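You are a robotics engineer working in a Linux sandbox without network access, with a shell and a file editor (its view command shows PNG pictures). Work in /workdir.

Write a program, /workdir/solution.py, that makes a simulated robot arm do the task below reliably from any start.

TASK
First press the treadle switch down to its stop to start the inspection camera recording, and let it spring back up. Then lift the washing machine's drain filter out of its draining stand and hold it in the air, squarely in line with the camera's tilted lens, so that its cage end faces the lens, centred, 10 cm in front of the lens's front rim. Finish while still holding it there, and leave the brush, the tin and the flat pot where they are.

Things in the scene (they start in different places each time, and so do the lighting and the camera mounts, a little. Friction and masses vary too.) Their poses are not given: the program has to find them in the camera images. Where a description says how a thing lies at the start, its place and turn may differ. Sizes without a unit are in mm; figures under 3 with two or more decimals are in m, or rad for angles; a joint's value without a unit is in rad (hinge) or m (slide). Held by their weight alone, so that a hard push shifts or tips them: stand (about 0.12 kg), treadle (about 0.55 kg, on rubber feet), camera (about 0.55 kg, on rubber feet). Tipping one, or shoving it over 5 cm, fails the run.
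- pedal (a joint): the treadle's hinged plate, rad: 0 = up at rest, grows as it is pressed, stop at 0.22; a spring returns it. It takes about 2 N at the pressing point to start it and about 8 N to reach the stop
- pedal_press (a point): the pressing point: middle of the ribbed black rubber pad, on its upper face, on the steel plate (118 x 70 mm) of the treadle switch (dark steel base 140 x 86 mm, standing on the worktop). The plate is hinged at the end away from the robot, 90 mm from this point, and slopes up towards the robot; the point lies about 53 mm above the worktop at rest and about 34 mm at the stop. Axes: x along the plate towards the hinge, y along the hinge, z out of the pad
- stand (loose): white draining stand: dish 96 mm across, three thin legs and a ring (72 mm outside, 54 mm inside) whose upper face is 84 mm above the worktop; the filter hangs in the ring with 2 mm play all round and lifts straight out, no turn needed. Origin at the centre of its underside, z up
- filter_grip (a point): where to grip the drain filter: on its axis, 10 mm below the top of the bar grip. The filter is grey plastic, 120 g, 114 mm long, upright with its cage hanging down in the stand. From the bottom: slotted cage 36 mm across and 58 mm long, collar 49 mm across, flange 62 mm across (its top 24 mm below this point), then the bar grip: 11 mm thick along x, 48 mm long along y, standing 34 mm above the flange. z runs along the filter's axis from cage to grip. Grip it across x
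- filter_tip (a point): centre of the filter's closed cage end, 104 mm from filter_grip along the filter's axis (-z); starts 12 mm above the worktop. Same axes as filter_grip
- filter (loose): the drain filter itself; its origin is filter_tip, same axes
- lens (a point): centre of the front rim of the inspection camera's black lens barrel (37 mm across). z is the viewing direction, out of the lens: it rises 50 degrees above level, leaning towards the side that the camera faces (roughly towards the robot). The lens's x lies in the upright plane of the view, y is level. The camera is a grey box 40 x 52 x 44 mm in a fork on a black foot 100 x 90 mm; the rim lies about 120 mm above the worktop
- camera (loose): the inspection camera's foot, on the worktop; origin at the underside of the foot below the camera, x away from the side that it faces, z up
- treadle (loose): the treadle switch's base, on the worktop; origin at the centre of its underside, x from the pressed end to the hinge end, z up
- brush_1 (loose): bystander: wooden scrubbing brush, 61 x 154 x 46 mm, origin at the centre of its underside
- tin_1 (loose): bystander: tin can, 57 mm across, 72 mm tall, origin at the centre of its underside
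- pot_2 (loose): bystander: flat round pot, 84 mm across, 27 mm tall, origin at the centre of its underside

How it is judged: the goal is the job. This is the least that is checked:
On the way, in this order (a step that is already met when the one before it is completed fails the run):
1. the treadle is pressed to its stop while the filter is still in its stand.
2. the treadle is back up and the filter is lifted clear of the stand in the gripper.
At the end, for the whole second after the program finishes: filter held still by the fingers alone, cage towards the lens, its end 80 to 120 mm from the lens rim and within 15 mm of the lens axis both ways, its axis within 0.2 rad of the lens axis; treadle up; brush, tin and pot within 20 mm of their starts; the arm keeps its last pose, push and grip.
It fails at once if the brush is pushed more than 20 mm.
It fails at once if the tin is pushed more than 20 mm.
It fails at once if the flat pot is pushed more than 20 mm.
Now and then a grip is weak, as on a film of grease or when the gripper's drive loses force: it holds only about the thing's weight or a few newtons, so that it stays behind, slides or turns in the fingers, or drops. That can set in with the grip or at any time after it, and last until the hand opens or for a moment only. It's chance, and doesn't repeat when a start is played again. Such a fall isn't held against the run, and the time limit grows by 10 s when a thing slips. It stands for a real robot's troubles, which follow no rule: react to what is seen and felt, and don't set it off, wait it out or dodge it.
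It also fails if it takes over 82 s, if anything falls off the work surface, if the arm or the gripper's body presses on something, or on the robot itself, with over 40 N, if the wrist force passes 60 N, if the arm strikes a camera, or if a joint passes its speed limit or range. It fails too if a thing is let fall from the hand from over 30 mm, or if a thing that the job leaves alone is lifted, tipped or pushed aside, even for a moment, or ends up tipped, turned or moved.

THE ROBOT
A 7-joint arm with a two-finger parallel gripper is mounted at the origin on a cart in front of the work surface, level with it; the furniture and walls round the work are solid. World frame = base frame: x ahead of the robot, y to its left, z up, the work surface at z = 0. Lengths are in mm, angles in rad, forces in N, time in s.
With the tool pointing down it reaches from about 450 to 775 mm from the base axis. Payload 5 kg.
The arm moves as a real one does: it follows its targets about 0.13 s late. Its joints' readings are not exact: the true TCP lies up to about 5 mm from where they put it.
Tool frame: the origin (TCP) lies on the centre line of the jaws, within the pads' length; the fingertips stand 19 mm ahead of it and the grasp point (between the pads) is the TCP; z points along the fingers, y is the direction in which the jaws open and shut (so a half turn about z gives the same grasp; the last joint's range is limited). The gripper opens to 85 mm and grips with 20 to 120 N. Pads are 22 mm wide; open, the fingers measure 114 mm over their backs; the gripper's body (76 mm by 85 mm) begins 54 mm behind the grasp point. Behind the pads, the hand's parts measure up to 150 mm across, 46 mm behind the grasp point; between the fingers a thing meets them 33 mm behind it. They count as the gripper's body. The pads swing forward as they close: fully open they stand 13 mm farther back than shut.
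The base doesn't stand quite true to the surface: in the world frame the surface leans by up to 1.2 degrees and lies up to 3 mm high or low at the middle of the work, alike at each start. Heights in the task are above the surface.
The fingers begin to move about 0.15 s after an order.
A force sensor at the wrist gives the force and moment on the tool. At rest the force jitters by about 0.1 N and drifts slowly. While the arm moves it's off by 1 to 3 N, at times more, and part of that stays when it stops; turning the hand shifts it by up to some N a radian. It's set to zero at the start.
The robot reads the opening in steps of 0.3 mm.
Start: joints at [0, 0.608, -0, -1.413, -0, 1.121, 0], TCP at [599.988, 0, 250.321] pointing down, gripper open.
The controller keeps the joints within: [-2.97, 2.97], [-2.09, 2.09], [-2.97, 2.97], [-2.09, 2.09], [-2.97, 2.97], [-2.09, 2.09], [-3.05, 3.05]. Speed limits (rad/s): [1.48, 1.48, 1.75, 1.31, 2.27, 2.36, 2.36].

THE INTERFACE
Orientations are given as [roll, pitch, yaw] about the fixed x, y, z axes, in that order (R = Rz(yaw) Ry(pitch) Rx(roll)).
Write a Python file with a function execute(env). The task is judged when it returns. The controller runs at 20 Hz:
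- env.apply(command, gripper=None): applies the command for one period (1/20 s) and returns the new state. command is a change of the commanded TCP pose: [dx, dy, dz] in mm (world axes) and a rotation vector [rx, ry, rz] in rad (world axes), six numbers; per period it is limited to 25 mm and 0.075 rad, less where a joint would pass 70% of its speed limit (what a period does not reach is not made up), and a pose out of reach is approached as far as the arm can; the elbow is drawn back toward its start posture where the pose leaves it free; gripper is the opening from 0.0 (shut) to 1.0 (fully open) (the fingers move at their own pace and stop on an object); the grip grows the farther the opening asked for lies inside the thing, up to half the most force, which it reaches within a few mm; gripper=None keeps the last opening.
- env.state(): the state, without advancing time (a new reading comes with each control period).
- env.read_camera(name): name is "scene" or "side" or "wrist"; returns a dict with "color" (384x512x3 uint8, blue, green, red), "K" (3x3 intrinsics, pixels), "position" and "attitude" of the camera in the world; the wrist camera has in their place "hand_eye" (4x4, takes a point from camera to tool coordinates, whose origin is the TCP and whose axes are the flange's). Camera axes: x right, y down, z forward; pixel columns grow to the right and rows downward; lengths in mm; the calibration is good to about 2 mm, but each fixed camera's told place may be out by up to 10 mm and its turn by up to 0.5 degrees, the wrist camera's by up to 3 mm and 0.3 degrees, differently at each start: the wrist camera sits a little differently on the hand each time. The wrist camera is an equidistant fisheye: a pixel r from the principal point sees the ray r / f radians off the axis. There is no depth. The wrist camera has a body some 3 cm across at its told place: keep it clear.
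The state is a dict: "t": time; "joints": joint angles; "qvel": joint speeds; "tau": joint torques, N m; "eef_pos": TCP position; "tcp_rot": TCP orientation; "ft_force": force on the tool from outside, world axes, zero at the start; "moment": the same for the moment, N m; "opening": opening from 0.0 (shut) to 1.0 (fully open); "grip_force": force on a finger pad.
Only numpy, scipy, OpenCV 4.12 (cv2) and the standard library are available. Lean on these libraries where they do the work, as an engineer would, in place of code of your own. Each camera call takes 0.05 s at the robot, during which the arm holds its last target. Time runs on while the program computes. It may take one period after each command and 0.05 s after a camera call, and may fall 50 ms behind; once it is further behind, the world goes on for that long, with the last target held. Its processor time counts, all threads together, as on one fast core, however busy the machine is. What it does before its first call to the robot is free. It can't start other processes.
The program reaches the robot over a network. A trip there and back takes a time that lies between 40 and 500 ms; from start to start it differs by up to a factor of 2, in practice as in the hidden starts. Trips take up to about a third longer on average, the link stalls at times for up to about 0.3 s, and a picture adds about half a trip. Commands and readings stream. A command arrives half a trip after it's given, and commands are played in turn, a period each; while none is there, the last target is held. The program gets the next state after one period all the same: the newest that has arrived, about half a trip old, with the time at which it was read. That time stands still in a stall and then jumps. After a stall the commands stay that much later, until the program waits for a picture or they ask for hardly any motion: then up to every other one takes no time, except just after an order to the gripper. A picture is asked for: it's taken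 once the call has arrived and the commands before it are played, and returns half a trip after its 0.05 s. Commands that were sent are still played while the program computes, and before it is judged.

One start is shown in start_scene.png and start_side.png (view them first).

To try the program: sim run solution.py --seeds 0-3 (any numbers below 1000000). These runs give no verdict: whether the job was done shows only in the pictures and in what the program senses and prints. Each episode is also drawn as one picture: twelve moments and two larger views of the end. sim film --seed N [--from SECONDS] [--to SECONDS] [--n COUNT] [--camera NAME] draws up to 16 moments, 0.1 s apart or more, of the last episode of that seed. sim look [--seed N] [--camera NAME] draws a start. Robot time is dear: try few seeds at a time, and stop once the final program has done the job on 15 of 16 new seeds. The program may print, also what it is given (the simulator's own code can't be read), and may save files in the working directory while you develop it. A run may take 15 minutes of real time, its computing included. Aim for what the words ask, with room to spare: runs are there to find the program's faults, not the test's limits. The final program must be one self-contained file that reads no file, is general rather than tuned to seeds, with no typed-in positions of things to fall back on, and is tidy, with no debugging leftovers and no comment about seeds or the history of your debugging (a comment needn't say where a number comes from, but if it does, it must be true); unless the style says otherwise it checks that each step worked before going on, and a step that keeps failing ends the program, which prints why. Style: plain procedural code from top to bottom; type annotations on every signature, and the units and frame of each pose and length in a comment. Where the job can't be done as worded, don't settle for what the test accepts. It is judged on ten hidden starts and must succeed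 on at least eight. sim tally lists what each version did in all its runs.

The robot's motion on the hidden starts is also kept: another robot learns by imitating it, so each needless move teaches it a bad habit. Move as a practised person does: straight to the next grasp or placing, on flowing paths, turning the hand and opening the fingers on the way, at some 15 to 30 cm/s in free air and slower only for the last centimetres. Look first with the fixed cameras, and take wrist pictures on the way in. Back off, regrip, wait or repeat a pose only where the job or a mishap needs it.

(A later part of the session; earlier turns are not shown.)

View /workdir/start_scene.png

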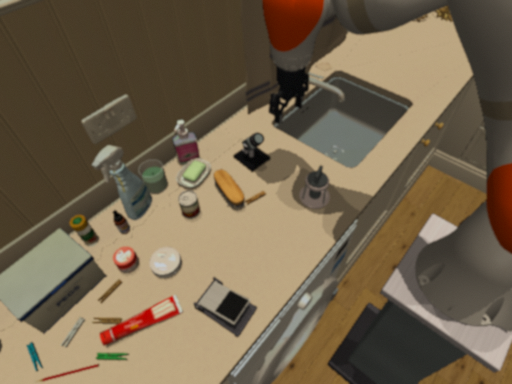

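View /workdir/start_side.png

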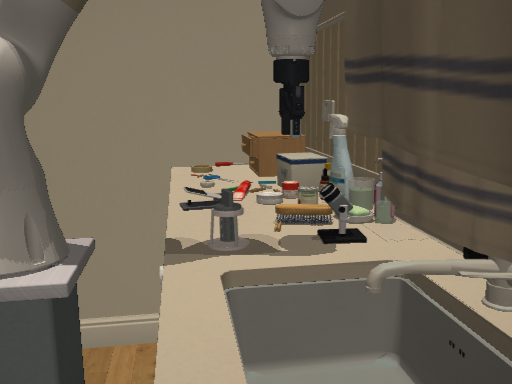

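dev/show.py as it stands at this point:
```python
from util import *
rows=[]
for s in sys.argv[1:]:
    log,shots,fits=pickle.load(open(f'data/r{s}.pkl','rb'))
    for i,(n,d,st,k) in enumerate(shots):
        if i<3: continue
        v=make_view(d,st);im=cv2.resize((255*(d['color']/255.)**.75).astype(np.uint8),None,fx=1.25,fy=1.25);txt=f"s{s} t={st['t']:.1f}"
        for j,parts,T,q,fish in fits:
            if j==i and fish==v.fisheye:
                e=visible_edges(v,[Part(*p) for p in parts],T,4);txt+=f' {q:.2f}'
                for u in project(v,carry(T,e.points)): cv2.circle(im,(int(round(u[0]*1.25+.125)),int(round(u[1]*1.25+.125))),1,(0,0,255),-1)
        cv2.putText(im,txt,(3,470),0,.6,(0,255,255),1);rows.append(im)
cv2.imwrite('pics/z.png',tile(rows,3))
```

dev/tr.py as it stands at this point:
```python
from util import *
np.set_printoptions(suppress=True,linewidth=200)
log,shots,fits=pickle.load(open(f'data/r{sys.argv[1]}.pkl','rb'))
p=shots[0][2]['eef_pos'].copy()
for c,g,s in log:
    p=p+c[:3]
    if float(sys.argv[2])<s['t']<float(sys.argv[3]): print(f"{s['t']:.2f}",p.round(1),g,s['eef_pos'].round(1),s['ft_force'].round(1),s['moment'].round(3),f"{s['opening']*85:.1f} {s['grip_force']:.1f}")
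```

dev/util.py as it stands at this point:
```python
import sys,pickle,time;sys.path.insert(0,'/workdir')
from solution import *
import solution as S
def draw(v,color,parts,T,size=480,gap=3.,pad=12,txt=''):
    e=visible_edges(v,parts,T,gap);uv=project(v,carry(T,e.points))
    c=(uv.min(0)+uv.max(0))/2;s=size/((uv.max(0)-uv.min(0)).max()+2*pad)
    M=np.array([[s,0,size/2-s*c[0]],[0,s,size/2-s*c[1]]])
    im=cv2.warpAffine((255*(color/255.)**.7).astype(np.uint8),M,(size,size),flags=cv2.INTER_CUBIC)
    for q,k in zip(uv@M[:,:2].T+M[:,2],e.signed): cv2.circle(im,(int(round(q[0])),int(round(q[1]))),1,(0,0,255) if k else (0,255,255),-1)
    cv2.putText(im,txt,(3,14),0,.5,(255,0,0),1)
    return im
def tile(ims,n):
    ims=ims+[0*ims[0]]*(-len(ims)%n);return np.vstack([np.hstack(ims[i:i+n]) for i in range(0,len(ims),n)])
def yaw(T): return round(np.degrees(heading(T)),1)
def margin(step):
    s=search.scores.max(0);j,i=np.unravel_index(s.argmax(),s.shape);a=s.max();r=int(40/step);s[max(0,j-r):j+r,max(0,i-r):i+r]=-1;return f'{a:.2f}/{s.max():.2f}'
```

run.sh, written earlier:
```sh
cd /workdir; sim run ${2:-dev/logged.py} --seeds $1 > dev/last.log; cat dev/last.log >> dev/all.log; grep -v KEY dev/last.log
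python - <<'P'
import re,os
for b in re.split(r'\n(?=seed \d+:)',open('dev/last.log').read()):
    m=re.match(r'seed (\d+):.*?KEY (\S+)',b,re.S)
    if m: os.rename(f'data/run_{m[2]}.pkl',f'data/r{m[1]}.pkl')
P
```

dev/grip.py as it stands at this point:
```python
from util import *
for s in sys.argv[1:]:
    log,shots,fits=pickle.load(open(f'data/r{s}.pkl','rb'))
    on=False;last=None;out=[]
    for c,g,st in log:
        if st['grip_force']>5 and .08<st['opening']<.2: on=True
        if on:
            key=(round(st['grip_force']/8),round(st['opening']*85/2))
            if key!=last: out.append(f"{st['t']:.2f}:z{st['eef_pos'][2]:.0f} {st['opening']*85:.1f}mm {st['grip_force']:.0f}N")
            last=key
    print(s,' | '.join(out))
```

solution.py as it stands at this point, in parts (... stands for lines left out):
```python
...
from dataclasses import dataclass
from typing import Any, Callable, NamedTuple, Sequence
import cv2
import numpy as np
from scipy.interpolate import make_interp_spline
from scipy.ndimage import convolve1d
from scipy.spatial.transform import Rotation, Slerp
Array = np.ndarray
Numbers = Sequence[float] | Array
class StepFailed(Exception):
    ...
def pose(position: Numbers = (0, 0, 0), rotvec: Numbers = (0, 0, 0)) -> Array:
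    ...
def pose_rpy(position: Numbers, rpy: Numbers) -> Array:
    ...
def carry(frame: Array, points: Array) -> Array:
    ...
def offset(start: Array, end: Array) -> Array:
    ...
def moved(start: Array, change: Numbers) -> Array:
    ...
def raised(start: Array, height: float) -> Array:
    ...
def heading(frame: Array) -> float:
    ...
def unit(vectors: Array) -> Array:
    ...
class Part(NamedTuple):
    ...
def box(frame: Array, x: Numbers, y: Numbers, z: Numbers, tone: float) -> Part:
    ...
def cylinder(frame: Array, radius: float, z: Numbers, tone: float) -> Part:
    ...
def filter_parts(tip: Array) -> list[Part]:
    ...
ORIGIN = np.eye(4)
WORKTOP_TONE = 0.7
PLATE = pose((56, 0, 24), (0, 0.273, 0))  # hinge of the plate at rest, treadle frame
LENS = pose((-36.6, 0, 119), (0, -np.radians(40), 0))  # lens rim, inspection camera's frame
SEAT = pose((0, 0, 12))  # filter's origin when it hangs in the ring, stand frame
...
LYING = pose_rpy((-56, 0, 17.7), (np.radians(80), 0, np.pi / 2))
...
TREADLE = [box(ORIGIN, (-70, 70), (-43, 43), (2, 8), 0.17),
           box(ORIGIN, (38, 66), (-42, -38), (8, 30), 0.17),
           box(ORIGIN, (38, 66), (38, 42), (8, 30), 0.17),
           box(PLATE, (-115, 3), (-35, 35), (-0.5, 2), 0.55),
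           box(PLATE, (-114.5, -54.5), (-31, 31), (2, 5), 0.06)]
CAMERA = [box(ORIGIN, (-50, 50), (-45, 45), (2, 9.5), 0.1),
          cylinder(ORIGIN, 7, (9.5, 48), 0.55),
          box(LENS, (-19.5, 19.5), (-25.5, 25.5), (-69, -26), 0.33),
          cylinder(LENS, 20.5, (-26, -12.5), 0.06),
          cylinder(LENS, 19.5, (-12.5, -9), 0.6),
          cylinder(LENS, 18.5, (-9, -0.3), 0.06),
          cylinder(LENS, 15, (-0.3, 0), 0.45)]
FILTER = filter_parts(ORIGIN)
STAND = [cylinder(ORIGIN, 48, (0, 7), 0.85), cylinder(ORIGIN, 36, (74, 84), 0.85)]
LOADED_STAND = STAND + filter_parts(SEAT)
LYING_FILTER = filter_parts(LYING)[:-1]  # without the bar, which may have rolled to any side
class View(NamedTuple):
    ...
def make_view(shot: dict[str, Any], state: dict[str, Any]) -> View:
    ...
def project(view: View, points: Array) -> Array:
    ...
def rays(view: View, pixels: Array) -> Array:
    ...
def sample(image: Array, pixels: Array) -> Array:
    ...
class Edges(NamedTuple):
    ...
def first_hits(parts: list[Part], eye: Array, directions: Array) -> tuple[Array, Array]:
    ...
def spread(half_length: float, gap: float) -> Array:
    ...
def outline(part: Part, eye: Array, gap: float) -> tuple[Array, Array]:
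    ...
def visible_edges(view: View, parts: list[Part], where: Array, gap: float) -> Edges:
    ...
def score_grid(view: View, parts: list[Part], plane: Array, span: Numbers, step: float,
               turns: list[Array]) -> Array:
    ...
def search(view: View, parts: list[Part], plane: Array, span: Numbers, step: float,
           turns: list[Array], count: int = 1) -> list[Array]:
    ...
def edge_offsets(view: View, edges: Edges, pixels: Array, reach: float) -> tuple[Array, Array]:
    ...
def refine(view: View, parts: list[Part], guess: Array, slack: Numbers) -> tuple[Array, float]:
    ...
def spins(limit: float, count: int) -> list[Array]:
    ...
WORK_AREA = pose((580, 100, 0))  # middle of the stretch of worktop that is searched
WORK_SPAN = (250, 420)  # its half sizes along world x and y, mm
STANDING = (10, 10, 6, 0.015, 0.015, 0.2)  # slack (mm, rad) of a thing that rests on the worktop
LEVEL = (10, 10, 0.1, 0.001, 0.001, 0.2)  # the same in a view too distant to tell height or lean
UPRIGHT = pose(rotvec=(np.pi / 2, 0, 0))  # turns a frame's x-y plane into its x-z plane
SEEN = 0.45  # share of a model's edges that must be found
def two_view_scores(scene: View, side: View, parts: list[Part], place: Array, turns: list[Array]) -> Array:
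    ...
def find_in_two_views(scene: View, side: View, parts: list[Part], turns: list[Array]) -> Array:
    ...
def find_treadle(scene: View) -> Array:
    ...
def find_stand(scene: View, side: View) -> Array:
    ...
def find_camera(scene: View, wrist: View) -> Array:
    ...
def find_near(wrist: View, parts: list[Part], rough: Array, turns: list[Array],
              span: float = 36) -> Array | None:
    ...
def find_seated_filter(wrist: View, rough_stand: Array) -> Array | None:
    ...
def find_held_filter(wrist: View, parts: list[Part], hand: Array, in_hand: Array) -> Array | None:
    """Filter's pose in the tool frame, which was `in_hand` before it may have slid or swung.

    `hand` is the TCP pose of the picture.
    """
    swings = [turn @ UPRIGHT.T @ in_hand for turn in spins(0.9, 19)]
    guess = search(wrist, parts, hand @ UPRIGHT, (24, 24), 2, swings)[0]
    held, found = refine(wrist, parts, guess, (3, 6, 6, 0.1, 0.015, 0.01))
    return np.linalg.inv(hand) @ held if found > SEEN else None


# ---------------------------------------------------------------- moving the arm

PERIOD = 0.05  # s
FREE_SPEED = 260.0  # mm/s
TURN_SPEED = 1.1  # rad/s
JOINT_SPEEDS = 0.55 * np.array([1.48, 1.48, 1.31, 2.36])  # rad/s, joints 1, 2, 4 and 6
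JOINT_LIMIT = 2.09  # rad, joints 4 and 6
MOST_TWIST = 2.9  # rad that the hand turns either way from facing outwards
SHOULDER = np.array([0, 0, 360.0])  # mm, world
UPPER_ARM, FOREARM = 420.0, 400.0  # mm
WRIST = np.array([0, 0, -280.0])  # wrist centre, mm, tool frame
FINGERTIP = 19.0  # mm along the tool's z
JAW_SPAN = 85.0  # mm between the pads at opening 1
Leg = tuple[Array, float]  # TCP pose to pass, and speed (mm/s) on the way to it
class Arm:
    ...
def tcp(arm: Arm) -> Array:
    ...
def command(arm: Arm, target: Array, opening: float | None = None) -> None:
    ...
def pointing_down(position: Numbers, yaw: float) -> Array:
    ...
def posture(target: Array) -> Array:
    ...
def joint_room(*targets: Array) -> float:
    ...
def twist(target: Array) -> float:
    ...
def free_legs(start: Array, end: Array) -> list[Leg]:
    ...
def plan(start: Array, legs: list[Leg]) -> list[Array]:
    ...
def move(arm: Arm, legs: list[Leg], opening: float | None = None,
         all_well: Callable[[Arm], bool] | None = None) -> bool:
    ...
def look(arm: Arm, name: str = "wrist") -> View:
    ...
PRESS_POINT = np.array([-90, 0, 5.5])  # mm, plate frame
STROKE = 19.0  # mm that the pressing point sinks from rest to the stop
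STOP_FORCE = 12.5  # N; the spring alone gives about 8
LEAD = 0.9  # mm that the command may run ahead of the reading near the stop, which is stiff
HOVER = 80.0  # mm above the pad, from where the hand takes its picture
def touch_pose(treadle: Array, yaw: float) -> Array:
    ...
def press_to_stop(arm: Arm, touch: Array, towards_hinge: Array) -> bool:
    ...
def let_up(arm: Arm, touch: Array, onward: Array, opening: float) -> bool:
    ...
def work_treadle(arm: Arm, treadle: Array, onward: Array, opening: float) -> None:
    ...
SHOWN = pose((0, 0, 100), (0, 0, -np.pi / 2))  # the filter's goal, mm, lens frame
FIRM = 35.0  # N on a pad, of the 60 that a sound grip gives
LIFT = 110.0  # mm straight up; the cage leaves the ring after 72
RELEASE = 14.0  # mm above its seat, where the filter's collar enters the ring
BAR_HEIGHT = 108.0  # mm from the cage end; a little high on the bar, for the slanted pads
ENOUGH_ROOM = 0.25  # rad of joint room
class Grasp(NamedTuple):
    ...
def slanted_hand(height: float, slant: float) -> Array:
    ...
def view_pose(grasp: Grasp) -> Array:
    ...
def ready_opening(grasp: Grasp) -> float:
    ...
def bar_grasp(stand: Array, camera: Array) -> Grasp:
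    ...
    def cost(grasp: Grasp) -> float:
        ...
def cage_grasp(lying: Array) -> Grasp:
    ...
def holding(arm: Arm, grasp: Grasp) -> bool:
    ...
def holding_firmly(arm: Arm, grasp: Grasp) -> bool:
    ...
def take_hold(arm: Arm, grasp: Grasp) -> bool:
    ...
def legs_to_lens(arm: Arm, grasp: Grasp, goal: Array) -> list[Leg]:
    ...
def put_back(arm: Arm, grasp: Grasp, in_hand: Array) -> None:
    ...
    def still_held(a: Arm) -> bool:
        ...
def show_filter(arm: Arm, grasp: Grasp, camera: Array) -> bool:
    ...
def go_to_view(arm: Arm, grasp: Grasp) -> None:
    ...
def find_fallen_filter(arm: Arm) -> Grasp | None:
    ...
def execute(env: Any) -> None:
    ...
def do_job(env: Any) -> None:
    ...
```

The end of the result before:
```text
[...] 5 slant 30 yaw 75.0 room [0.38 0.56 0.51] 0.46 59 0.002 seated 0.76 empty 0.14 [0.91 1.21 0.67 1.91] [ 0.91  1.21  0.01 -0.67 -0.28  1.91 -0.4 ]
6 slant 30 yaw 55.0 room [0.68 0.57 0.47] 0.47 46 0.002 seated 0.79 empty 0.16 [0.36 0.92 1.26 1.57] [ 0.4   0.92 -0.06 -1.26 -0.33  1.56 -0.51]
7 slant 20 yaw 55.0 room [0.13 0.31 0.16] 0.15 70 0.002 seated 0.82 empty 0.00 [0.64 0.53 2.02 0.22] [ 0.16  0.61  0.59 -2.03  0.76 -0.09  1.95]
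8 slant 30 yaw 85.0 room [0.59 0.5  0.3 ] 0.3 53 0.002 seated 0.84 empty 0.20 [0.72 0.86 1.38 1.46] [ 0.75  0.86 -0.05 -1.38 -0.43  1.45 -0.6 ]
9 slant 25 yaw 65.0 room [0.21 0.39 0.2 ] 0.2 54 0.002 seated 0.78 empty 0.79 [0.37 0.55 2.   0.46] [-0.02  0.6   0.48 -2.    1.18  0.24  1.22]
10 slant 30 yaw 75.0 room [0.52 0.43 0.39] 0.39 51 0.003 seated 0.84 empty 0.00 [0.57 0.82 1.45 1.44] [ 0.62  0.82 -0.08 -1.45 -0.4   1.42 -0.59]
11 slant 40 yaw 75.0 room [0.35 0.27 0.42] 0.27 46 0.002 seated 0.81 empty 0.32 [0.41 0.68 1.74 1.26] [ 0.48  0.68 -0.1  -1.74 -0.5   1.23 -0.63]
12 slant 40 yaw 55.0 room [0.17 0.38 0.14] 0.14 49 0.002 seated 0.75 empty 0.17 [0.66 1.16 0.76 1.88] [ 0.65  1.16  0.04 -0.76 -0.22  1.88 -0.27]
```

```bash
cd /workdir; bash dev/run.sh 7-7 | grep -v drawn;  bash dev/run.sh 12-19 | grep -v drawn; python dev/grip.py 7 12 13 14 15 16 17 18 19; python dev/stat.py 7 12 13 14 15 16 17 18 19
```

```text
seed 7: ran (19.16 s, 0.57 s of it while the program computed)
  peaks (forces smoothed over 0.04 s; joint_speed as a share of its limit): {'wrist_N': 21.6, 'joint_speed': 0.55}
  printed:
    8.9 s: treadle pressed to its stop and back up
    11.8 s: the grip gave way
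    17.6 s: filter held 100.0 mm from the lens, 0.3 mm and 0.002 rad off its axis
1 run
seed 12: ran (14.7 s, 0.53 s of it while the program computed)
  peaks (forces smoothed over 0.04 s; joint_speed as a share of its limit): {'wrist_N': 22.14, 'joint_speed': 0.55}
  printed:
    8.0 s: treadle pressed to its stop and back up
    13.2 s: filter held 102.3 mm from the lens, 3.5 mm and 0.025 rad off its axis
seed 13: ran (14.0 s, 0.53 s of it while the program computed)
  peaks (forces smoothed over 0.04 s; joint_speed as a share of its limit): {'wrist_N': 22.12, 'joint_speed': 0.55}
  printed:
    7.2 s: treadle pressed to its stop and back up
    12.5 s: filter held 101.8 mm from the lens, 3.7 mm and 0.024 rad off its axis
seed 14: ran (13.87 s, 0.56 s of it while the program computed)
  peaks (forces smoothed over 0.04 s; joint_speed as a share of its limit): {'wrist_N': 21.44, 'joint_speed': 0.46}
  printed:
    7.1 s: treadle pressed to its stop and back up
    12.4 s: filter held 101.9 mm from the lens, 0.2 mm and 0.009 rad off its axis
seed 15: ran (35.04 s, 0.86 s of it while the program computed)
  peaks (forces smoothed over 0.04 s; joint_speed as a share of its limit): {'wrist_N': 21.8, 'joint_speed': 0.38}
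  printed:
    9.2 s: treadle pressed to its stop and back up
    16.6 s: the filter does not stay put in the fingers
    21.3 s: no filter to be seen in the stand
    25.7 s: no filter to be seen on the worktop
    33.5 s: filter held 100.7 mm from the lens, 1.1 mm and 0.008 rad off its axis
seed 16: ran (15.49 s, 0.55 s of it while the program computed)
  peaks (forces smoothed over 0.04 s; joint_speed as a share of its limit): {'wrist_N': 23.25, 'joint_speed': 0.55}
  printed:
    8.2 s: treadle pressed to its stop and back up
    13.9 s: filter held 102.3 mm from the lens, 0.6 mm and 0.014 rad off its axis
seed 17: ran (13.82 s, 0.55 s of it while the program computed)
  peaks (forces smoothed over 0.04 s; joint_speed as a share of its limit): {'wrist_N': 20.6, 'joint_speed': 0.55}
  printed:
    7.4 s: treadle pressed to its stop and back up
    12.3 s: filter held 100.6 mm from the lens, 1.0 mm and 0.020 rad off its axis
seed 18: ran (15.42 s, 0.56 s of it while the program computed)
  peaks (forces smoothed over 0.04 s; joint_speed as a share of its limit): {'wrist_N': 20.4, 'joint_speed': 0.5}
  printed:
    7.9 s: treadle pressed to its stop and back up
    13.8 s: filter held 101.3 mm from the lens, 0.4 mm and 0.007 rad off its axis
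seed 19: ran (13.78 s, 0.53 s of it while the program computed)
  peaks (forces smoothed over 0.04 s; joint_speed as a share of its limit): {'wrist_N': 21.09, 'joint_speed': 0.55}
  printed:
    7.2 s: treadle pressed to its stop and back up
    12.3 s: filter held 102.7 mm from the lens, 3.0 mm and 0.017 rad off its axis
8 run
7 11.21:z122 10.1mm 42N | 11.26:z122 10.1mm 60N | 11.65:z122 10.9mm 8N | 12.62:z165 9.8mm 64N
12 10.09:z122 10.1mm 60N
13 9.45:z121 10.1mm 59N
14 9.28:z122 10.1mm 60N
15 11.99:z121 9.8mm 60N | 21.33:z133 38.1mm 0N | 23.09:z135 43.8mm 0N | 23.14:z138 51.1mm 0N | 23.21:z144 60.9mm 0N | 23.26:z151 63.0mm 0N | 26.18:z169 59.4mm 0N | 26.23:z169 52.3mm 0N | 26.28:z169 44.9mm 0N | 26.33:z169 38.7mm 0N | 30.23:z121 34.6mm 0N | 30.28:z121 27.2mm 0N | 30.35:z121 17.4mm 0N | 30.40:z121 10.1mm 43N | 30.43:z121 10.1mm 60N
16 10.64:z124 9.8mm 61N
17 9.70:z120 10.1mm 60N
18 10.37:z124 9.8mm 61N
19 9.46:z122 10.1mm 59N
7 vmax j4 0.55 t14.3 range j4 0.20 t15.8 lost [0.0, 0.1, 0.2, 0.1, 0.1] onset 20.2..18.9 F 0.69 pre 4.3 up 17.7 clear 52
12 vmax j4 0.55 t7.1 range j4 0.12 t5.7 lost [0.0, 0.1, 0.1] onset 19.4..18.1 F 1.34 pre 4.3 up 18.1 clear 44
13 vmax j4 0.55 t7.0 range j4 0.21 t5.3 lost [0.1, 0.1, 0.1] onset 19.1..18.2 F 1.31 pre 4.3 up 14.0 clear 51
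14 vmax j4 0.46 t1.9 range j4 0.08 t5.7 lost [0.1, 0.1, 0.3] onset 19.4..18.1 F 1.38 pre 4.2 up 19.4 clear 61
15 vmax j4 0.37 t15.9 range j4 0.29 t7.7 lost [0.0, 0.1, 0.1, 0.0, 0.1, 0.1, 0.0, 0.0, 0.0, 0.0, 0.1] onset 19.9..18.6 F 1.32 pre 4.7 up 14.8 clear 106
16 vmax j4 0.55 t8.1 range j4 0.19 t6.6 lost [0.0, 0.1, 0.2] onset 19.8..18.8 F 1.26 pre 4.4 up 12.5 clear 78
17 vmax j4 0.55 t7.3 range j4 0.27 t5.9 lost [0.1, 0.2, 0.1] onset 19.4..18.2 F 1.32 pre 4.3 up 18.8 clear 62
18 vmax j7 0.50 t13.1 range j4 0.26 t9.3 lost [0.1, 0.1, 0.2] onset 19.6..18.3 F 1.36 pre 4.1 up 15.3 clear 76
19 vmax j4 0.55 t7.0 range j4 0.14 t5.8 lost [0.1, 0.1, 0.1] onset 19.5..18.2 F 1.33 pre 4.3 up 17.0 clear 62
```

```bash
cd /workdir; python dev/show.py 15 7; python dev/tr.py 7 11.0 13.6; python dev/tr.py 15 11.8 15.3
```

View /workdir/pics/z.png

```text
11.05 [480.1 442.  121.8] 0.0 [480.1 442.  121.9] [-0.   0.7 -0.1] [ 0.348 -0.195  0.013] 33.4 0.0
11.10 [480.1 442.  121.8] 0.0 [480.1 442.  121.9] [-0.1  0.7  0. ] [ 0.348 -0.183 -0.012] 26.0 0.0
11.15 [480.1 442.  121.8] 0.0 [480.1 442.  121.8] [-0.1  0.7  0.1] [ 0.33  -0.187 -0.001] 18.6 0.0
11.21 [480.1 442.  121.8] 0.0 [480.1 442.  121.9] [-2.3  2.1  6.8] [ 0.095  0.175 -0.08 ] 10.1 42.3
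11.26 [480.1 442.  121.9] None [480.2 442.  121.9] [-0.1  0.5  1.5] [ 0.231 -0.159 -0.002] 10.1 59.9
11.31 [480.1 442.  122.4] None [480.2 442.  121.9] [-0.   0.6  1.7] [ 0.248 -0.161 -0.001] 10.1 59.9
11.35 [480.1 442.  123.6] None [480.2 442.  121.9] [-0.2  0.7  1.7] [ 0.26  -0.162  0.004] 10.1 59.9
11.37 [480.1 442.  125.8] None [480.2 442.  121.9] [-0.1  0.7  1.6] [ 0.25  -0.164  0.003] 10.1 59.9
11.37 [480.1 442.  129.2] None [480.2 442.  121.9] [-0.1  0.7  1.6] [ 0.25  -0.164  0.003] 10.1 59.9
11.37 [480.1 442.  133.8] None [480.2 442.  121.9] [-0.1  0.7  1.6] [ 0.25  -0.164  0.003] 10.1 59.9
11.37 [480.1 442.  139.6] None [480.2 442.  121.9] [-0.1  0.7  1.6] [ 0.25  -0.164  0.003] 10.1 59.9
11.37 [480.1 442.  146.6] None [480.2 442.  121.9] [-0.1  0.7  1.6] [ 0.25  -0.164  0.003] 10.1 59.9
11.65 [480.1 442.  154.8] None [480.1 442.  121.9] [ 0.2  0.4 -0.9] [ 0.36  -0.242 -0.004] 10.9 8.2
11.70 [480.1 442.  160.6] None [480.1 442.  121.9] [ 0.3  0.4 -0.6] [ 0.351 -0.243  0.009] 10.9 8.2
11.76 [480.1 442.  163.9] None [480.1 442.  121.9] [ 0.2  0.4 -0.6] [ 0.37  -0.263 -0.001] 10.9 8.2
11.81 [480.1 442.  165.1] None [480.1 442.  121.9] [ 0.1  0.3 -0.9] [ 0.373 -0.253 -0.001] 10.9 8.2
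11.86 [480.1 442.  165.1] None [480.1 441.9 122.2] [-0.1  0.5 -1.2] [ 0.344 -0.248  0.007] 10.9 8.1
11.91 [480.1 442.  165.1] None [480.1 441.9 122.9] [-0.2  0.4 -1.3] [ 0.343 -0.247  0.007] 10.9 7.9
12.62 [480.1 442.  165.1] None [480.1 442.  165. ] [-0.4  0.8 -1.3] [ 0.404 -0.217 -0.001] 9.8 64.1
12.68 [480.1 442.  165.3] None [480.2 441.9 165. ] [-0.3  0.7 -1.3] [ 0.398 -0.228 -0.009] 9.8 64.1
12.72 [480.1 442.  166.3] None [480.1 442.  165. ] [-0.4  0.7 -1.2] [ 0.421 -0.221  0.001] 9.8 64.1
12.81 [480.1 442.  168.7] None [480.1 442.  165. ] [-0.3  0.6 -1.4] [ 0.401 -0.227 -0.002] 9.8 64.1
12.86 [480.1 442.  173.1] None [480.1 442.  165. ] [-0.2  0.5 -1.3] [ 0.396 -0.228 -0.016] 9.8 64.1
12.91 [480.1 442.  179.7] None [480.1 442.  165. ] [-0.3  0.7 -1.2] [ 0.404 -0.214 -0.002] 9.8 64.1
12.97 [480.1 442.  188.3] None [480.1 442.  165. ] [-0.4  0.5 -1.4] [ 0.415 -0.219  0.001] 9.8 64.1
13.02 [480.1 441.8 198.1] None [480.1 442.  165.1] [-0.2  0.5 -1.5] [ 0.408 -0.222  0.001] 9.8 64.1
13.05 [480.2 441.2 208.1] None [480.1 441.9 165.2] [-0.4  0.7 -1.7] [ 0.419 -0.229 -0.005] 9.8 64.1
13.08 [480.2 439.5 216.9] None [480.1 441.9 165.5] [-0.4  0.5 -1.8] [ 0.415 -0.233  0.002] 9.8 64.1
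13.13 [480.3 436.4 223.9] None [480.1 441.9 166.6] [-0.6  0.1 -2.2] [ 0.402 -0.226  0.003] 9.8 64.1
13.20 [480.5 431.6 228.9] None [480.1 441.9 170. ] [-0.3 -0.1 -3.5] [ 0.415 -0.23  -0.011] 9.8 64.1
13.26 [480.7 425.4 232. ] None [480.  441.9 175.6] [-0.   0.4 -3.4] [ 0.417 -0.235 -0.005] 9.8 64.1
13.31 [480.9 418.1 233.6] None [480.1 441.9 182.4] [ 0.4 -0.5 -3.2] [ 0.413 -0.239 -0.   ] 9.8 64.1
13.36 [481.2 410.3 234.6] None [480.1 441.8 190.7] [-0.2  0.1 -2.5] [ 0.426 -0.228 -0.001] 9.8 64.1
13.41 [481.4 402.2 235.2] None [480.2 441.3 199.7] [-0.2  0.6 -1.7] [ 0.439 -0.216 -0.01 ] 9.8 64.1
13.44 [481.7 394.1 235.9] None [480.2 440.7 205.7] [ 0.1  0.7 -0.9] [ 0.44  -0.212 -0.014] 9.8 64.1
13.49 [482.  386.  236.6] None [480.3 439.  213.9] [-0.   1.1 -0.3] [ 0.45  -0.204 -0.002] 9.8 64.1
13.54 [482.2 377.9 237.2] None [480.4 436.  220.8] [-0.1  1.2 -1.5] [ 0.454 -0.229 -0.01 ] 9.8 64.2
13.59 [482.5 369.6 237.9] None [480.6 431.5 226.1] [-0.2  1.4 -1.3] [ 0.431 -0.197 -0.006] 9.8 64.2
11.81 [570.1  28.5 121.2] 0.0 [570.1  28.6 121.2] [-0.6 -0.3  0.2] [ 0.522 -0.191  0.025] 34.6 0.0
11.86 [570.1  28.5 121.2] 0.0 [570.1  28.5 121.2] [-0.5 -0.1  0.3] [ 0.525 -0.192  0.015] 27.2 0.0
11.90 [570.1  28.5 121.2] 0.0 [570.   28.6 121.2] [-0.6 -0.3  0.6] [ 0.523 -0.193  0.023] 21.0 0.0
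11.95 [570.1  28.5 121.2] 0.0 [570.1  28.5 121.2] [ 2.2 -1.   1.2] [ 0.326 -0.531  0.203] 13.6 0.8
11.99 [570.1  28.5 121.2] 0.0 [570.1  28.6 121.3] [-1.2  0.2  5.1] [ 0.273 -0.023 -0.056] 9.8 59.9
12.04 [570.1  28.5 121.3] None [570.1  28.6 121.3] [-1.2  0.6  4.6] [ 0.263 -0.052 -0.058] 9.8 60.0
12.10 [570.1  28.5 121.8] None [570.1  28.6 121.3] [-1.   0.5  4.5] [ 0.272 -0.047 -0.061] 9.8 60.0
12.15 [570.1  28.5 123. ] None [570.1  28.6 121.3] [-1.3  0.5  4.3] [ 0.268 -0.046 -0.056] 9.8 60.0
12.18 [570.1  28.5 125.2] None [570.1  28.6 121.3] [-1.1  0.6  4.5] [ 0.277 -0.039 -0.058] 9.8 60.0
12.23 [570.1  28.5 128.5] None [570.1  28.5 121.3] [-1.1  0.4  4.4] [ 0.28  -0.045 -0.065] 9.8 60.0
12.28 [570.1  28.5 133.1] None [570.1  28.5 121.3] [-1.3  0.6  4.3] [ 0.287 -0.054 -0.051] 9.8 60.0
12.35 [570.1  28.5 138.9] None [570.1  28.6 121.3] [-1.3  0.4  4.3] [ 0.292 -0.052 -0.051] 9.8 60.0
12.40 [570.1  28.5 146. ] None [570.1  28.6 121.3] [-1.5  0.6  4.3] [ 0.287 -0.054 -0.054] 9.8 60.0
12.43 [570.1  28.5 154.2] None [570.1  28.6 121.3] [-1.2  0.7  4.1] [ 0.313 -0.061 -0.054] 9.8 60.0
12.48 [570.1  28.5 163.5] None [570.1  28.6 121.4] [-0.6  0.1  1.7] [ 0.421 -0.186 -0.009] 9.8 59.7
12.55 [570.1  28.5 173.6] None [570.   28.6 121.6] [-0.6 -0.5 -1.5] [ 0.671 -0.254  0.026] 9.8 59.3
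12.60 [570.1  28.5 184.3] None [570.   28.6 122.4] [-0.9 -0.2 -1.7] [ 0.698 -0.255  0.021] 9.8 59.3
12.62 [570.1  28.5 195.1] None [570.   28.6 123.1] [-0.8 -0.3 -1.8] [ 0.695 -0.258  0.025] 9.8 59.3
12.67 [570.1  28.1 205.4] None [570.   28.6 124.7] [-0.6  0.1 -2.4] [ 0.679 -0.278  0.033] 9.8 59.3
12.72 [570.3  27.1 214.8] None [570.   28.5 127.6] [-0.2  0.3 -2.6] [ 0.672 -0.274  0.018] 9.8 59.3
12.81 [570.7  25.3 222.6] None [570.   28.5 135.8] [-0.6  0.5 -2.8] [ 0.67  -0.278  0.039] 9.8 59.3
12.85 [571.2  22.5 228.6] None [570.   28.6 140.9] [-0.4 -0.1 -2.8] [ 0.694 -0.265  0.016] 9.8 59.3
12.89 [571.9  18.7 232.9] None [570.   28.6 146.8] [-0.6 -0.3 -2.8] [ 0.699 -0.263  0.023] 9.8 59.3
12.94 [572.8  14.1 235.8] None [570.   28.6 154.8] [-0.3 -0.3 -3.2] [ 0.687 -0.271  0.043] 9.8 59.3
12.97 [573.8   9.1 238. ] None [570.1  28.6 160.8] [-0.5 -0.3 -2.5] [ 0.674 -0.268  0.024] 9.8 59.3
13.03 [574.7   3.9 239.9] None [570.1  28.6 170.4] [-0.8  0.4 -0.9] [ 0.681 -0.261  0.015] 9.8 59.3
13.09 [575.7  -1.3 241.8] None [570.2  28.5 184. ] [-0.8 -0.6 -1. ] [ 0.665 -0.251  0.023] 9.8 59.3
13.14 [576.7  -6.6 243.6] None [570.3  28.3 194.4] [-0.5  0.7 -1.1] [ 0.672 -0.239  0.019] 9.8 59.3
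13.18 [577.7 -11.8 245.5] None [570.4  28.  201. ] [-0.6  0.8  0.4] [ 0.677 -0.244  0.011] 9.8 59.3
13.22 [578.7 -17.  247.3] None [570.5  27.3 208.8] [-0.6  1.3  0.7] [ 0.672 -0.223  0.009] 9.8 59.3
13.27 [579.7 -22.2 249.2] None [570.8  25.8 217. ] [-0.3  0.9  0.1] [ 0.658 -0.222 -0.013] 9.8 59.3
13.34 [580.7 -27.4 251. ] None [571.6  21.9 226.5] [-0.7  0.1 -0.1] [ 0.632 -0.229  0.028] 9.8 59.2
13.39 [581.7 -32.6 252.9] None [572.2  18.3 231.1] [-1.3  1.4 -1.3] [ 0.615 -0.229  0.029] 9.8 59.2
13.43 [582.7 -37.9 254.7] None [572.7  15.4 233.4] [-0.2  0.5 -0.7] [ 0.596 -0.228  0.013] 9.8 59.2
13.47 [583.7 -43.1 256.5] None [573.5  10.7 236.3] [-0.3  0.3 -1.2] [ 0.53  -0.229  0.01 ] 9.8 59.2
13.53 [584.6 -48.3 258.4] None [574.4   5.7 238.6] [-0.9  0.6 -2.1] [ 0.504 -0.244  0.02 ] 9.8 59.2
13.57 [585.6 -53.5 260.2] None [575.4   0.6 240.7] [-1.6 -0.2 -1.9] [ 0.49  -0.234  0.046] 9.8 59.2
13.63 [586.6 -58.7 262.1] None [576.5  -5.4 242.9] [-0.4  0.1 -1.3] [ 0.429 -0.227  0.016] 9.8 59.2
13.68 [587.6 -63.9 263.9] None [577.4 -10.6 244.8] [-0.3 -0.1 -2.2] [ 0.411 -0.218  0.036] 9.8 59.2
13.72 [588.6 -69.2 265.8] None [578.3 -14.9 246.4] [ 0.5  0.3 -2. ] [ 0.377 -0.193  0.018] 9.8 59.2
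13.75 [589.6 -74.4 267.6] None [578.8 -17.6 247.3] [-0.8 -0.  -1.9] [ 0.376 -0.191  0.026] 9.8 59.2
13.80 [590.6 -79.6 269.5] None [579.8 -22.8 249.2] [-0.4 -0.2 -0.3] [ 0.35  -0.172  0.016] 9.8 59.2
13.86 [591.6 -84.8 271.3] None [580.9 -28.8 251.3] [ 0.1  0.4 -1.5] [ 0.299 -0.146  0.013] 9.8 59.2
13.91 [592.6 -89.9 273.1] None [581.9 -34.1 253.2] [-0.6  1.3 -0.9] [ 0.273 -0.128  0.032] 9.8 59.2
13.94 [593.5 -94.7 274.8] None [582.6 -37.5 254.4] [-0.4  1.1 -1.3] [ 0.262 -0.11   0.03 ] 9.8 59.2
13.99 [594.3 -98.9 276.3] None [583.6 -42.7 256.2] [-0.3  0.3 -1.7] [ 0.236 -0.088  0.008] 9.8 59.2
14.04 [ 594.9 -102.1  277.4] None [584.6 -47.9 258.1] [-0.7  1.  -1.4] [ 0.199 -0.07   0.014] 9.8 59.2
14.11 [ 595.3 -104.3  278.2] None [585.9 -54.9 260.5] [-0.6  0.2 -1.6] [ 0.168 -0.041  0.026] 9.8 59.2
14.16 [ 595.5 -105.5  278.6] None [586.9 -60.1 262.4] [ 0.4  0.2 -1.7] [0.141 0.005 0.001] 9.8 59.3
14.18 [ 595.6 -106.   278.8] None [587.4 -62.7 263.3] [ 0.1 -0.8 -1.3] [ 0.142 -0.001  0.001] 9.8 59.3
14.23 [ 595.6 -106.2  278.9] None [588.4 -67.9 265.2] [ 0.2 -0.4 -0.5] [0.111 0.028 0.005] 9.8 59.3
14.32 [ 595.6 -106.2  278.9] None [590.2 -77.4 268.5] [ 0.8 -0.2 -1.3] [0.062 0.089 0.011] 9.8 59.3
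14.38 [ 595.6 -106.2  278.9] None [591.2 -82.6 270.4] [ 1.   0.1 -0.8] [ 0.05   0.134 -0.002] 9.8 59.3
14.44 [ 595.6 -106.2  278.9] None [592.4 -89.3 272.8] [-0.2  0.4 -0.7] [ 0.013  0.184 -0.01 ] 9.8 59.3
15.13 [ 595.6 -106.2  278.9] None [ 595.6 -106.2  278.8] [ 0.1  0.  -1.1] [ 0.015  0.279 -0.007] 9.8 59.3
15.16 [ 595.6 -106.2  278.9] None [ 595.6 -106.2  278.8] [-0.2  0.  -1.1] [0.011 0.285 0.005] 9.8 59.3
15.21 [ 595.6 -106.2  278.8] None [ 595.6 -106.2  278.8] [-0.  -0.3 -1.1] [0.014 0.276 0.01 ] 9.8 59.3
15.26 [ 595.4 -106.1  278.8] None [ 595.6 -106.2  278.8] [-0.2 -0.1 -1.1] [0.003 0.29  0.007] 9.8 59.3
```

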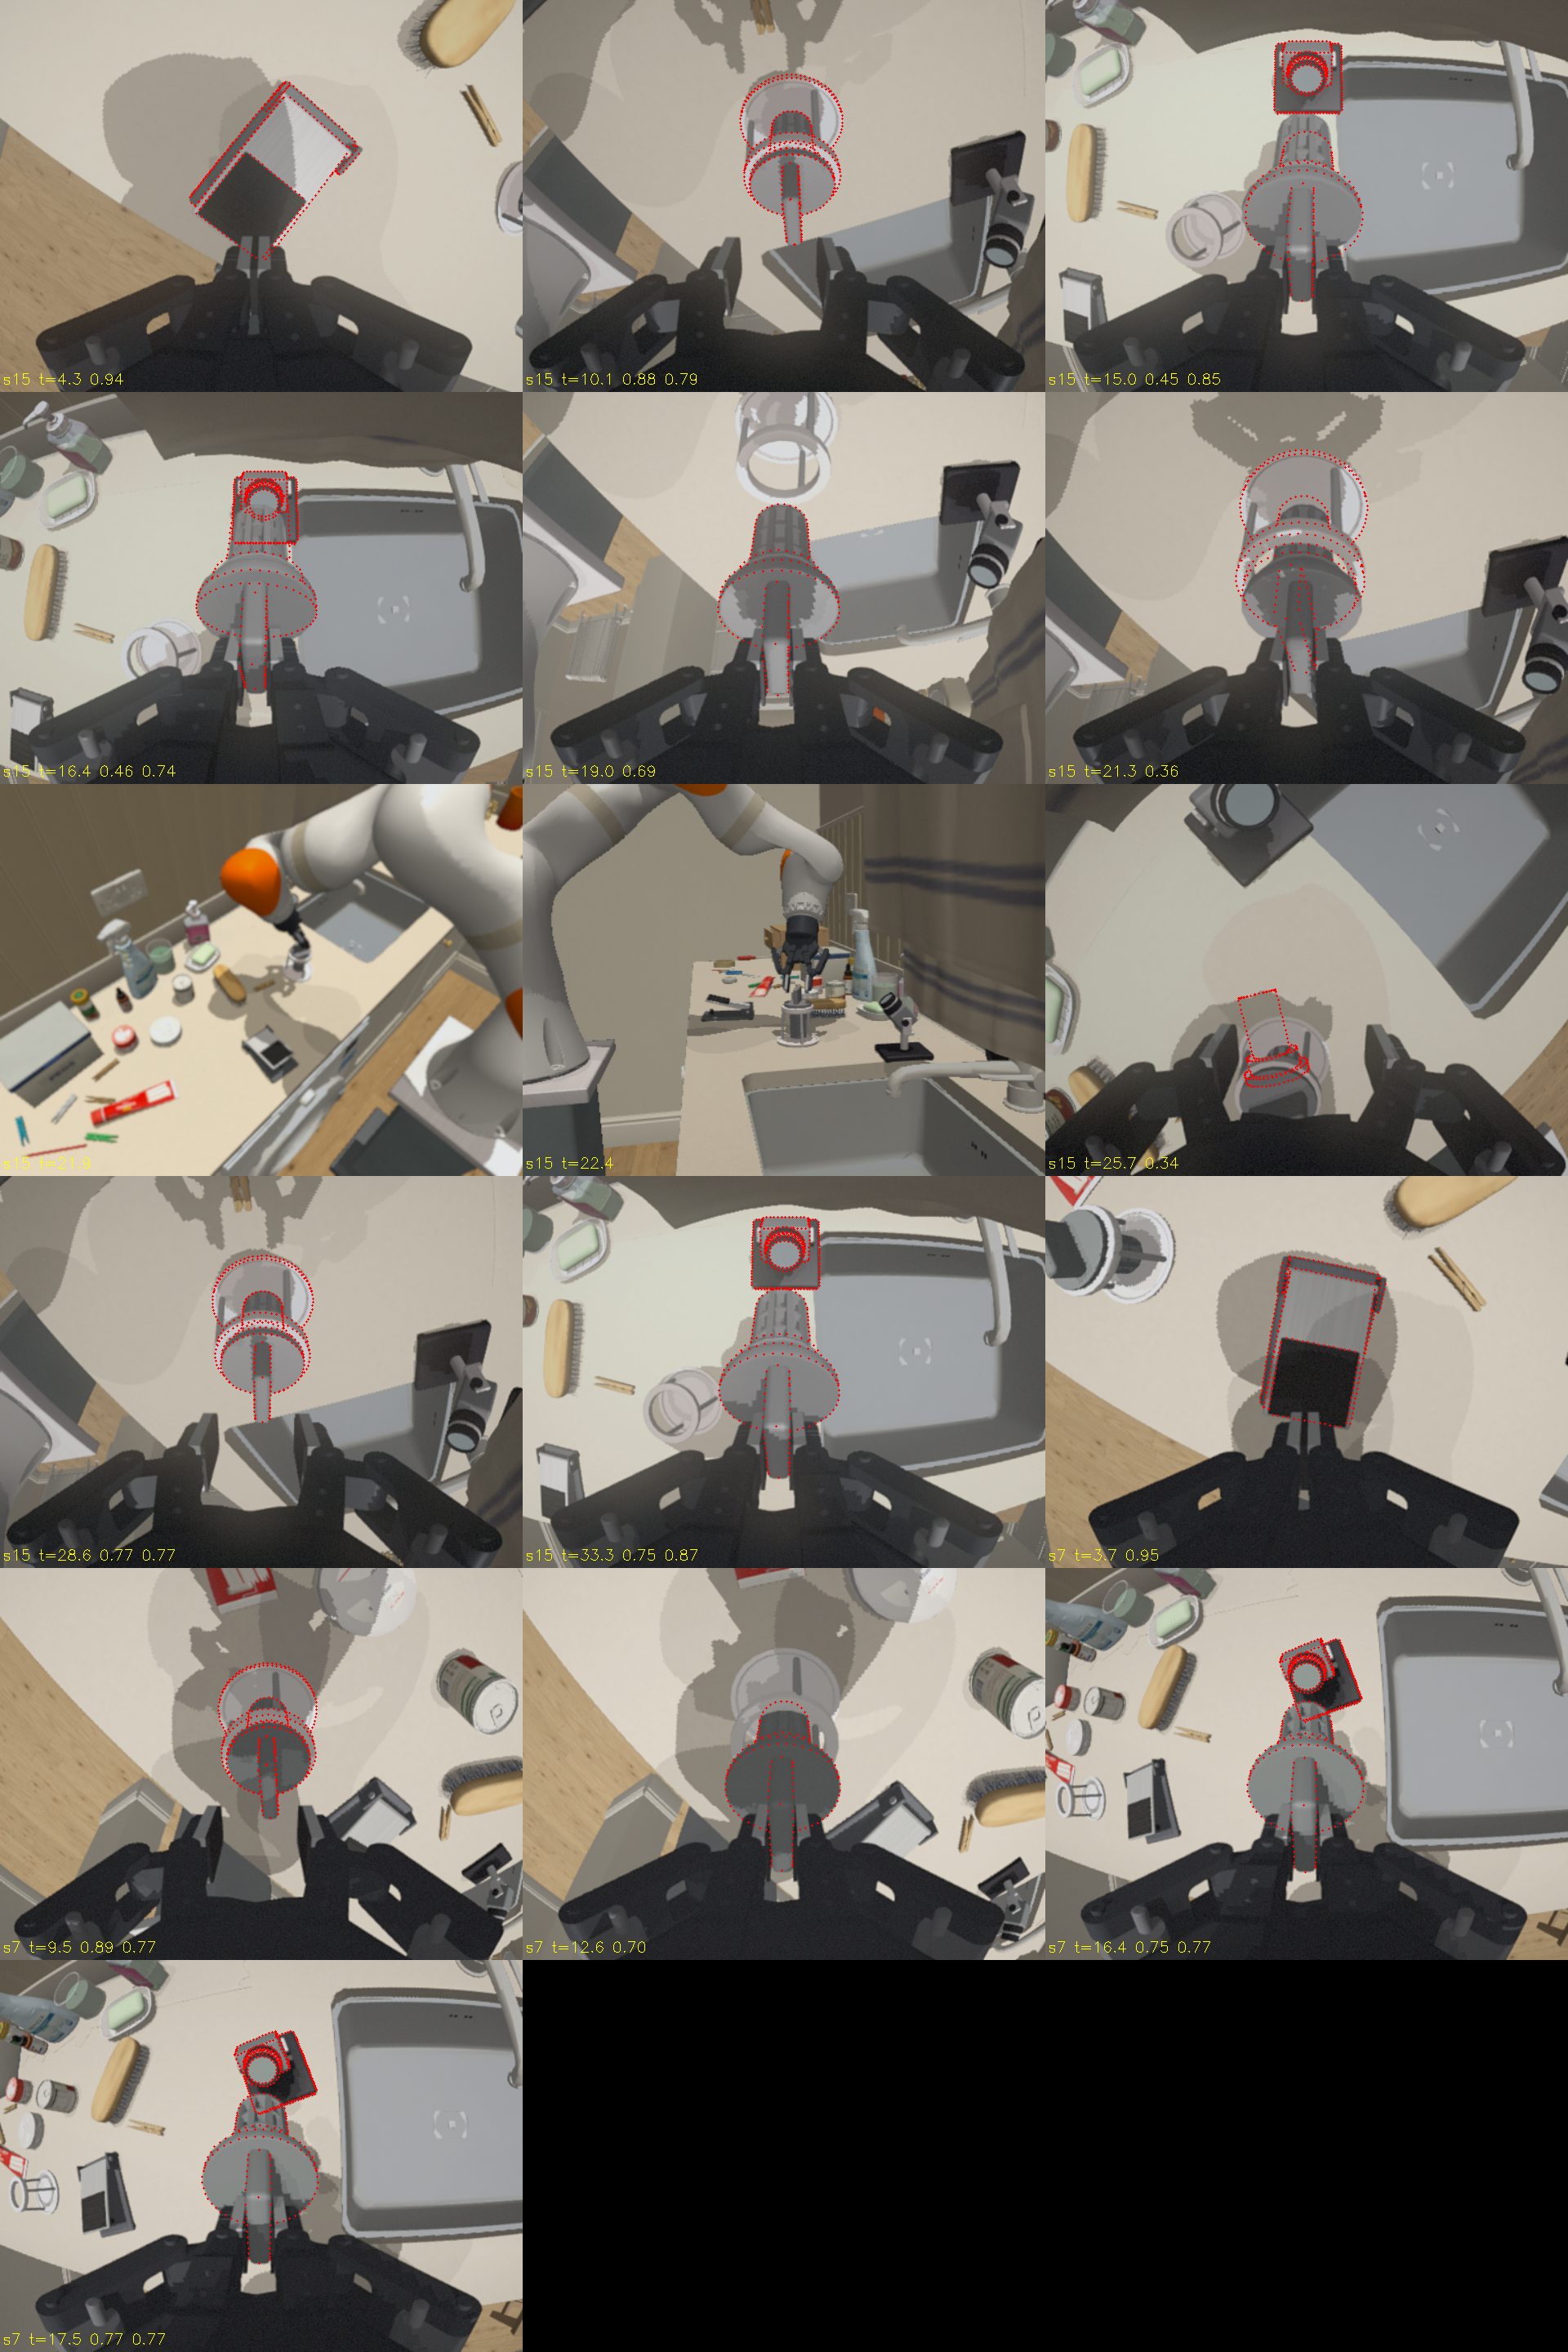

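```bash
cd /workdir; python - <<'E'
s=open('solution.py').read()
a=s.index('    swings = [turn @ UPRIGHT.T @ in_hand');b=s.index('# ---------------------------------------------------------------- moving the arm')
s=s[:a]+'''    guesses = [hand @ in_hand]
    for sideways in (-2, 0, 2):  # mm along the jaws, by which the wrist camera may sit off
        swings = [turn @ UPRIGHT.T @ in_hand for turn in spins(0.9, 19)]
        guesses += search(wrist, parts, hand @ pose((0, sideways, 0)) @ UPRIGHT, (20, 20), 2, swings)
    fits = [refine(wrist, parts, guess, (3, 6, 6, 0.1, 0.03, 0.01)) for guess in guesses]
    print([(round(f,2), offset(in_hand,np.linalg.inv(hand)@h).round(2)[[0,1,2,4]].tolist()) for h,f in fits])
    held, found = max(fits, key=lambda fit: fit[1])
    return np.linalg.inv(hand) @ held if found > SEEN else None


'''+s[b:]
open('solution.py','w').write(s)
E
cat > dev/t5.py <<'E'
from util import *
cv2.setNumThreads(1)
for s in range(20):
    log,shots,fits=pickle.load(open(f'data/r{s}.pkl','rb'))
    for n,d,st,k in shots[5:]:
        if n=='wrist' and st['grip_force']>40:
            v=make_view(d,st);H=pose_rpy(st['eef_pos'],st['tcp_rot']);sl=40 if s in(0,1,2,3,4,5,6,8,9,10,11,12) else 20 if s==7 else 30
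            t=time.time();print(s,end=' ');find_held_filter(v,FILTER,H,np.linalg.inv(slanted_hand(108,np.radians(sl))));t=time.time()-t
print(t)
E
OPENBLAS_NUM_THREADS=1 python dev/t5.py
```

```text
0 [(0.78, [1.2, 0.75, -1.0, 0.01]), (0.78, [1.15, 0.69, -0.82, 0.01]), (0.78, [1.21, 0.75, -1.06, 0.01]), (0.8, [1.2, 0.81, -0.97, 0.01])]
1 [(0.73, [3.08, -1.99, 2.6, 0.01]), (0.75, [3.09, -2.14, 2.76, 0.01]), (0.71, [3.11, -1.98, 2.5, 0.01]), (0.22, [46.94, 2.7, -34.77, 0.6])]
2 [(0.85, [1.36, 0.7, 0.24, 0.02]), (0.85, [1.31, 0.66, 0.39, 0.02]), (0.85, [1.36, 0.7, 0.24, 0.02]), (0.85, [1.37, 0.75, 0.24, 0.02])]
3 [(0.71, [0.48, 0.32, -0.38, 0.02]), (0.75, [0.54, 0.13, -0.47, 0.02]), (0.71, [0.48, 0.32, -0.38, 0.02]), (0.63, [0.44, 0.51, -0.44, 0.02])]
4 [(0.68, [0.65, 0.03, 0.29, 0.02]), (0.54, [-0.47, 0.01, -6.31, -0.02]), (0.68, [0.65, 0.03, 0.37, 0.02]), (0.68, [0.65, 0.07, 0.39, 0.02])]
5 [(0.75, [1.12, 0.92, -0.81, 0.02]), (0.58, [0.05, 1.13, -2.5, -0.07]), (0.75, [1.12, 0.92, -0.98, 0.02]), (0.75, [1.13, 0.98, -0.77, 0.02])]
6 [(0.81, [0.81, 0.81, -0.14, 0.02]), (0.79, [0.84, 0.79, 0.36, 0.02]), (0.82, [0.81, 0.8, -0.29, 0.02]), (0.82, [0.8, 0.84, -0.14, 0.02])]
7 [(0.72, [3.12, -0.74, 2.33, 0.03]), (0.72, [2.92, -0.79, 2.61, 0.03]), (0.7, [1.64, -0.81, 3.16, 0.01]), (0.34, [-6.81, 1.34, 15.68, -0.09])]
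7 [(0.75, [1.68, -0.62, 1.87, 0.01]), (0.75, [1.69, -0.66, 2.17, 0.01]), (0.75, [1.71, -0.61, 1.85, 0.01]), (0.71, [1.72, -0.59, 1.61, 0.01])]
7 [(0.78, [1.7, -0.59, 2.05, 0.01]), (0.77, [1.72, -0.63, 2.01, 0.01]), (0.78, [1.73, -0.59, 2.05, 0.01]), (0.6, [1.63, -0.72, 0.2, -0.02])]
8 [(0.83, [1.16, -0.46, -0.19, 0.02]), (0.82, [1.16, -0.52, -0.18, 0.02]), (0.83, [1.16, -0.46, -0.19, 0.02]), (0.83, [1.21, -0.4, -0.36, 0.02])]
10 [(0.84, [1.39, -1.83, -0.54, 0.02]), (0.84, [1.38, -1.89, -0.47, 0.02]), (0.84, [1.39, -1.83, -0.54, 0.02]), (0.39, [2.27, -1.35, 4.96, 0.09])]
11 [(0.85, [1.58, 1.31, -0.38, 0.02]), (0.51, [-16.92, -2.93, 20.61, -0.23]), (0.85, [1.58, 1.31, -0.38, 0.02]), (0.84, [1.55, 1.37, -0.26, 0.02])]
12 [(0.72, [0.35, -0.02, -0.13, 0.01]), (0.72, [0.39, -0.06, -0.23, 0.01]), (0.72, [0.35, -0.01, -0.05, 0.01]), (0.72, [0.35, 0.04, -0.12, 0.01])]
13 [(0.8, [-0.01, 1.84, -0.29, 0.02]), (0.21, [-75.84, -2.53, 23.21, -0.8]), (0.8, [-0.03, 1.85, -0.3, 0.02]), (0.79, [-0.04, 1.9, -0.07, 0.02])]
14 [(0.79, [0.68, 0.45, -0.25, 0.01]), (0.78, [0.64, 0.35, -0.04, 0.01]), (0.79, [0.68, 0.45, -0.25, 0.01]), (0.78, [0.68, 0.56, -0.34, 0.01])]
15 [(0.77, [1.35, -2.51, -0.6, 0.01]), (0.77, [1.37, -2.57, -0.59, 0.01]), (0.48, [-14.29, -0.15, 8.58, -0.19]), (0.27, [48.81, 0.41, -41.6, 0.59])]
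15 [(0.61, [1.6, -2.86, -0.43, 0.01]), (0.61, [1.6, -2.96, -0.38, 0.01]), (0.36, [19.79, 0.24, -19.79, 0.31]), (0.39, [27.12, 2.15, -38.19, 0.6])]
15 [(0.72, [1.25, -2.5, -3.05, 0.01]), (0.73, [1.23, -2.52, -4.11, 0.01]), (0.72, [1.16, -2.47, -5.25, 0.01]), (0.38, [-17.93, 1.84, 33.68, -0.19])]
15 [(0.74, [1.26, -2.38, -1.33, 0.01]), (0.74, [1.3, -2.43, -1.44, 0.01]), (0.75, [1.17, -2.37, -0.92, 0.01]), (0.3, [52.03, 0.87, -44.62, 0.71])]
16 [(0.77, [0.98, -0.27, -0.13, 0.01]), (0.76, [0.9, -0.33, 0.11, 0.01]), (0.76, [0.94, -0.27, -0.02, 0.01]), (0.77, [1.02, -0.22, -0.17, 0.01])]
17 [(0.77, [1.21, -0.08, -0.66, 0.02]), (0.78, [1.21, -0.12, -0.69, 0.02]), (0.77, [1.21, -0.08, -0.66, 0.02]), (0.78, [1.16, -0.04, -0.68, 0.02])]
18 [(0.71, [0.16, 0.21, 0.39, 0.0]), (0.68, [0.1, 0.13, 0.75, 0.0]), (0.71, [0.16, 0.21, 0.39, 0.0]), (0.68, [0.17, 0.25, 0.39, 0.01])]
19 [(0.77, [0.5, -1.1, -1.11, 0.01]), (0.78, [0.5, -1.16, -1.09, 0.01]), (0.74, [0.49, -1.1, -1.51, 0.01]), (0.48, [0.85, -0.45, 10.73, 0.1])]
0.11168718338012695
```

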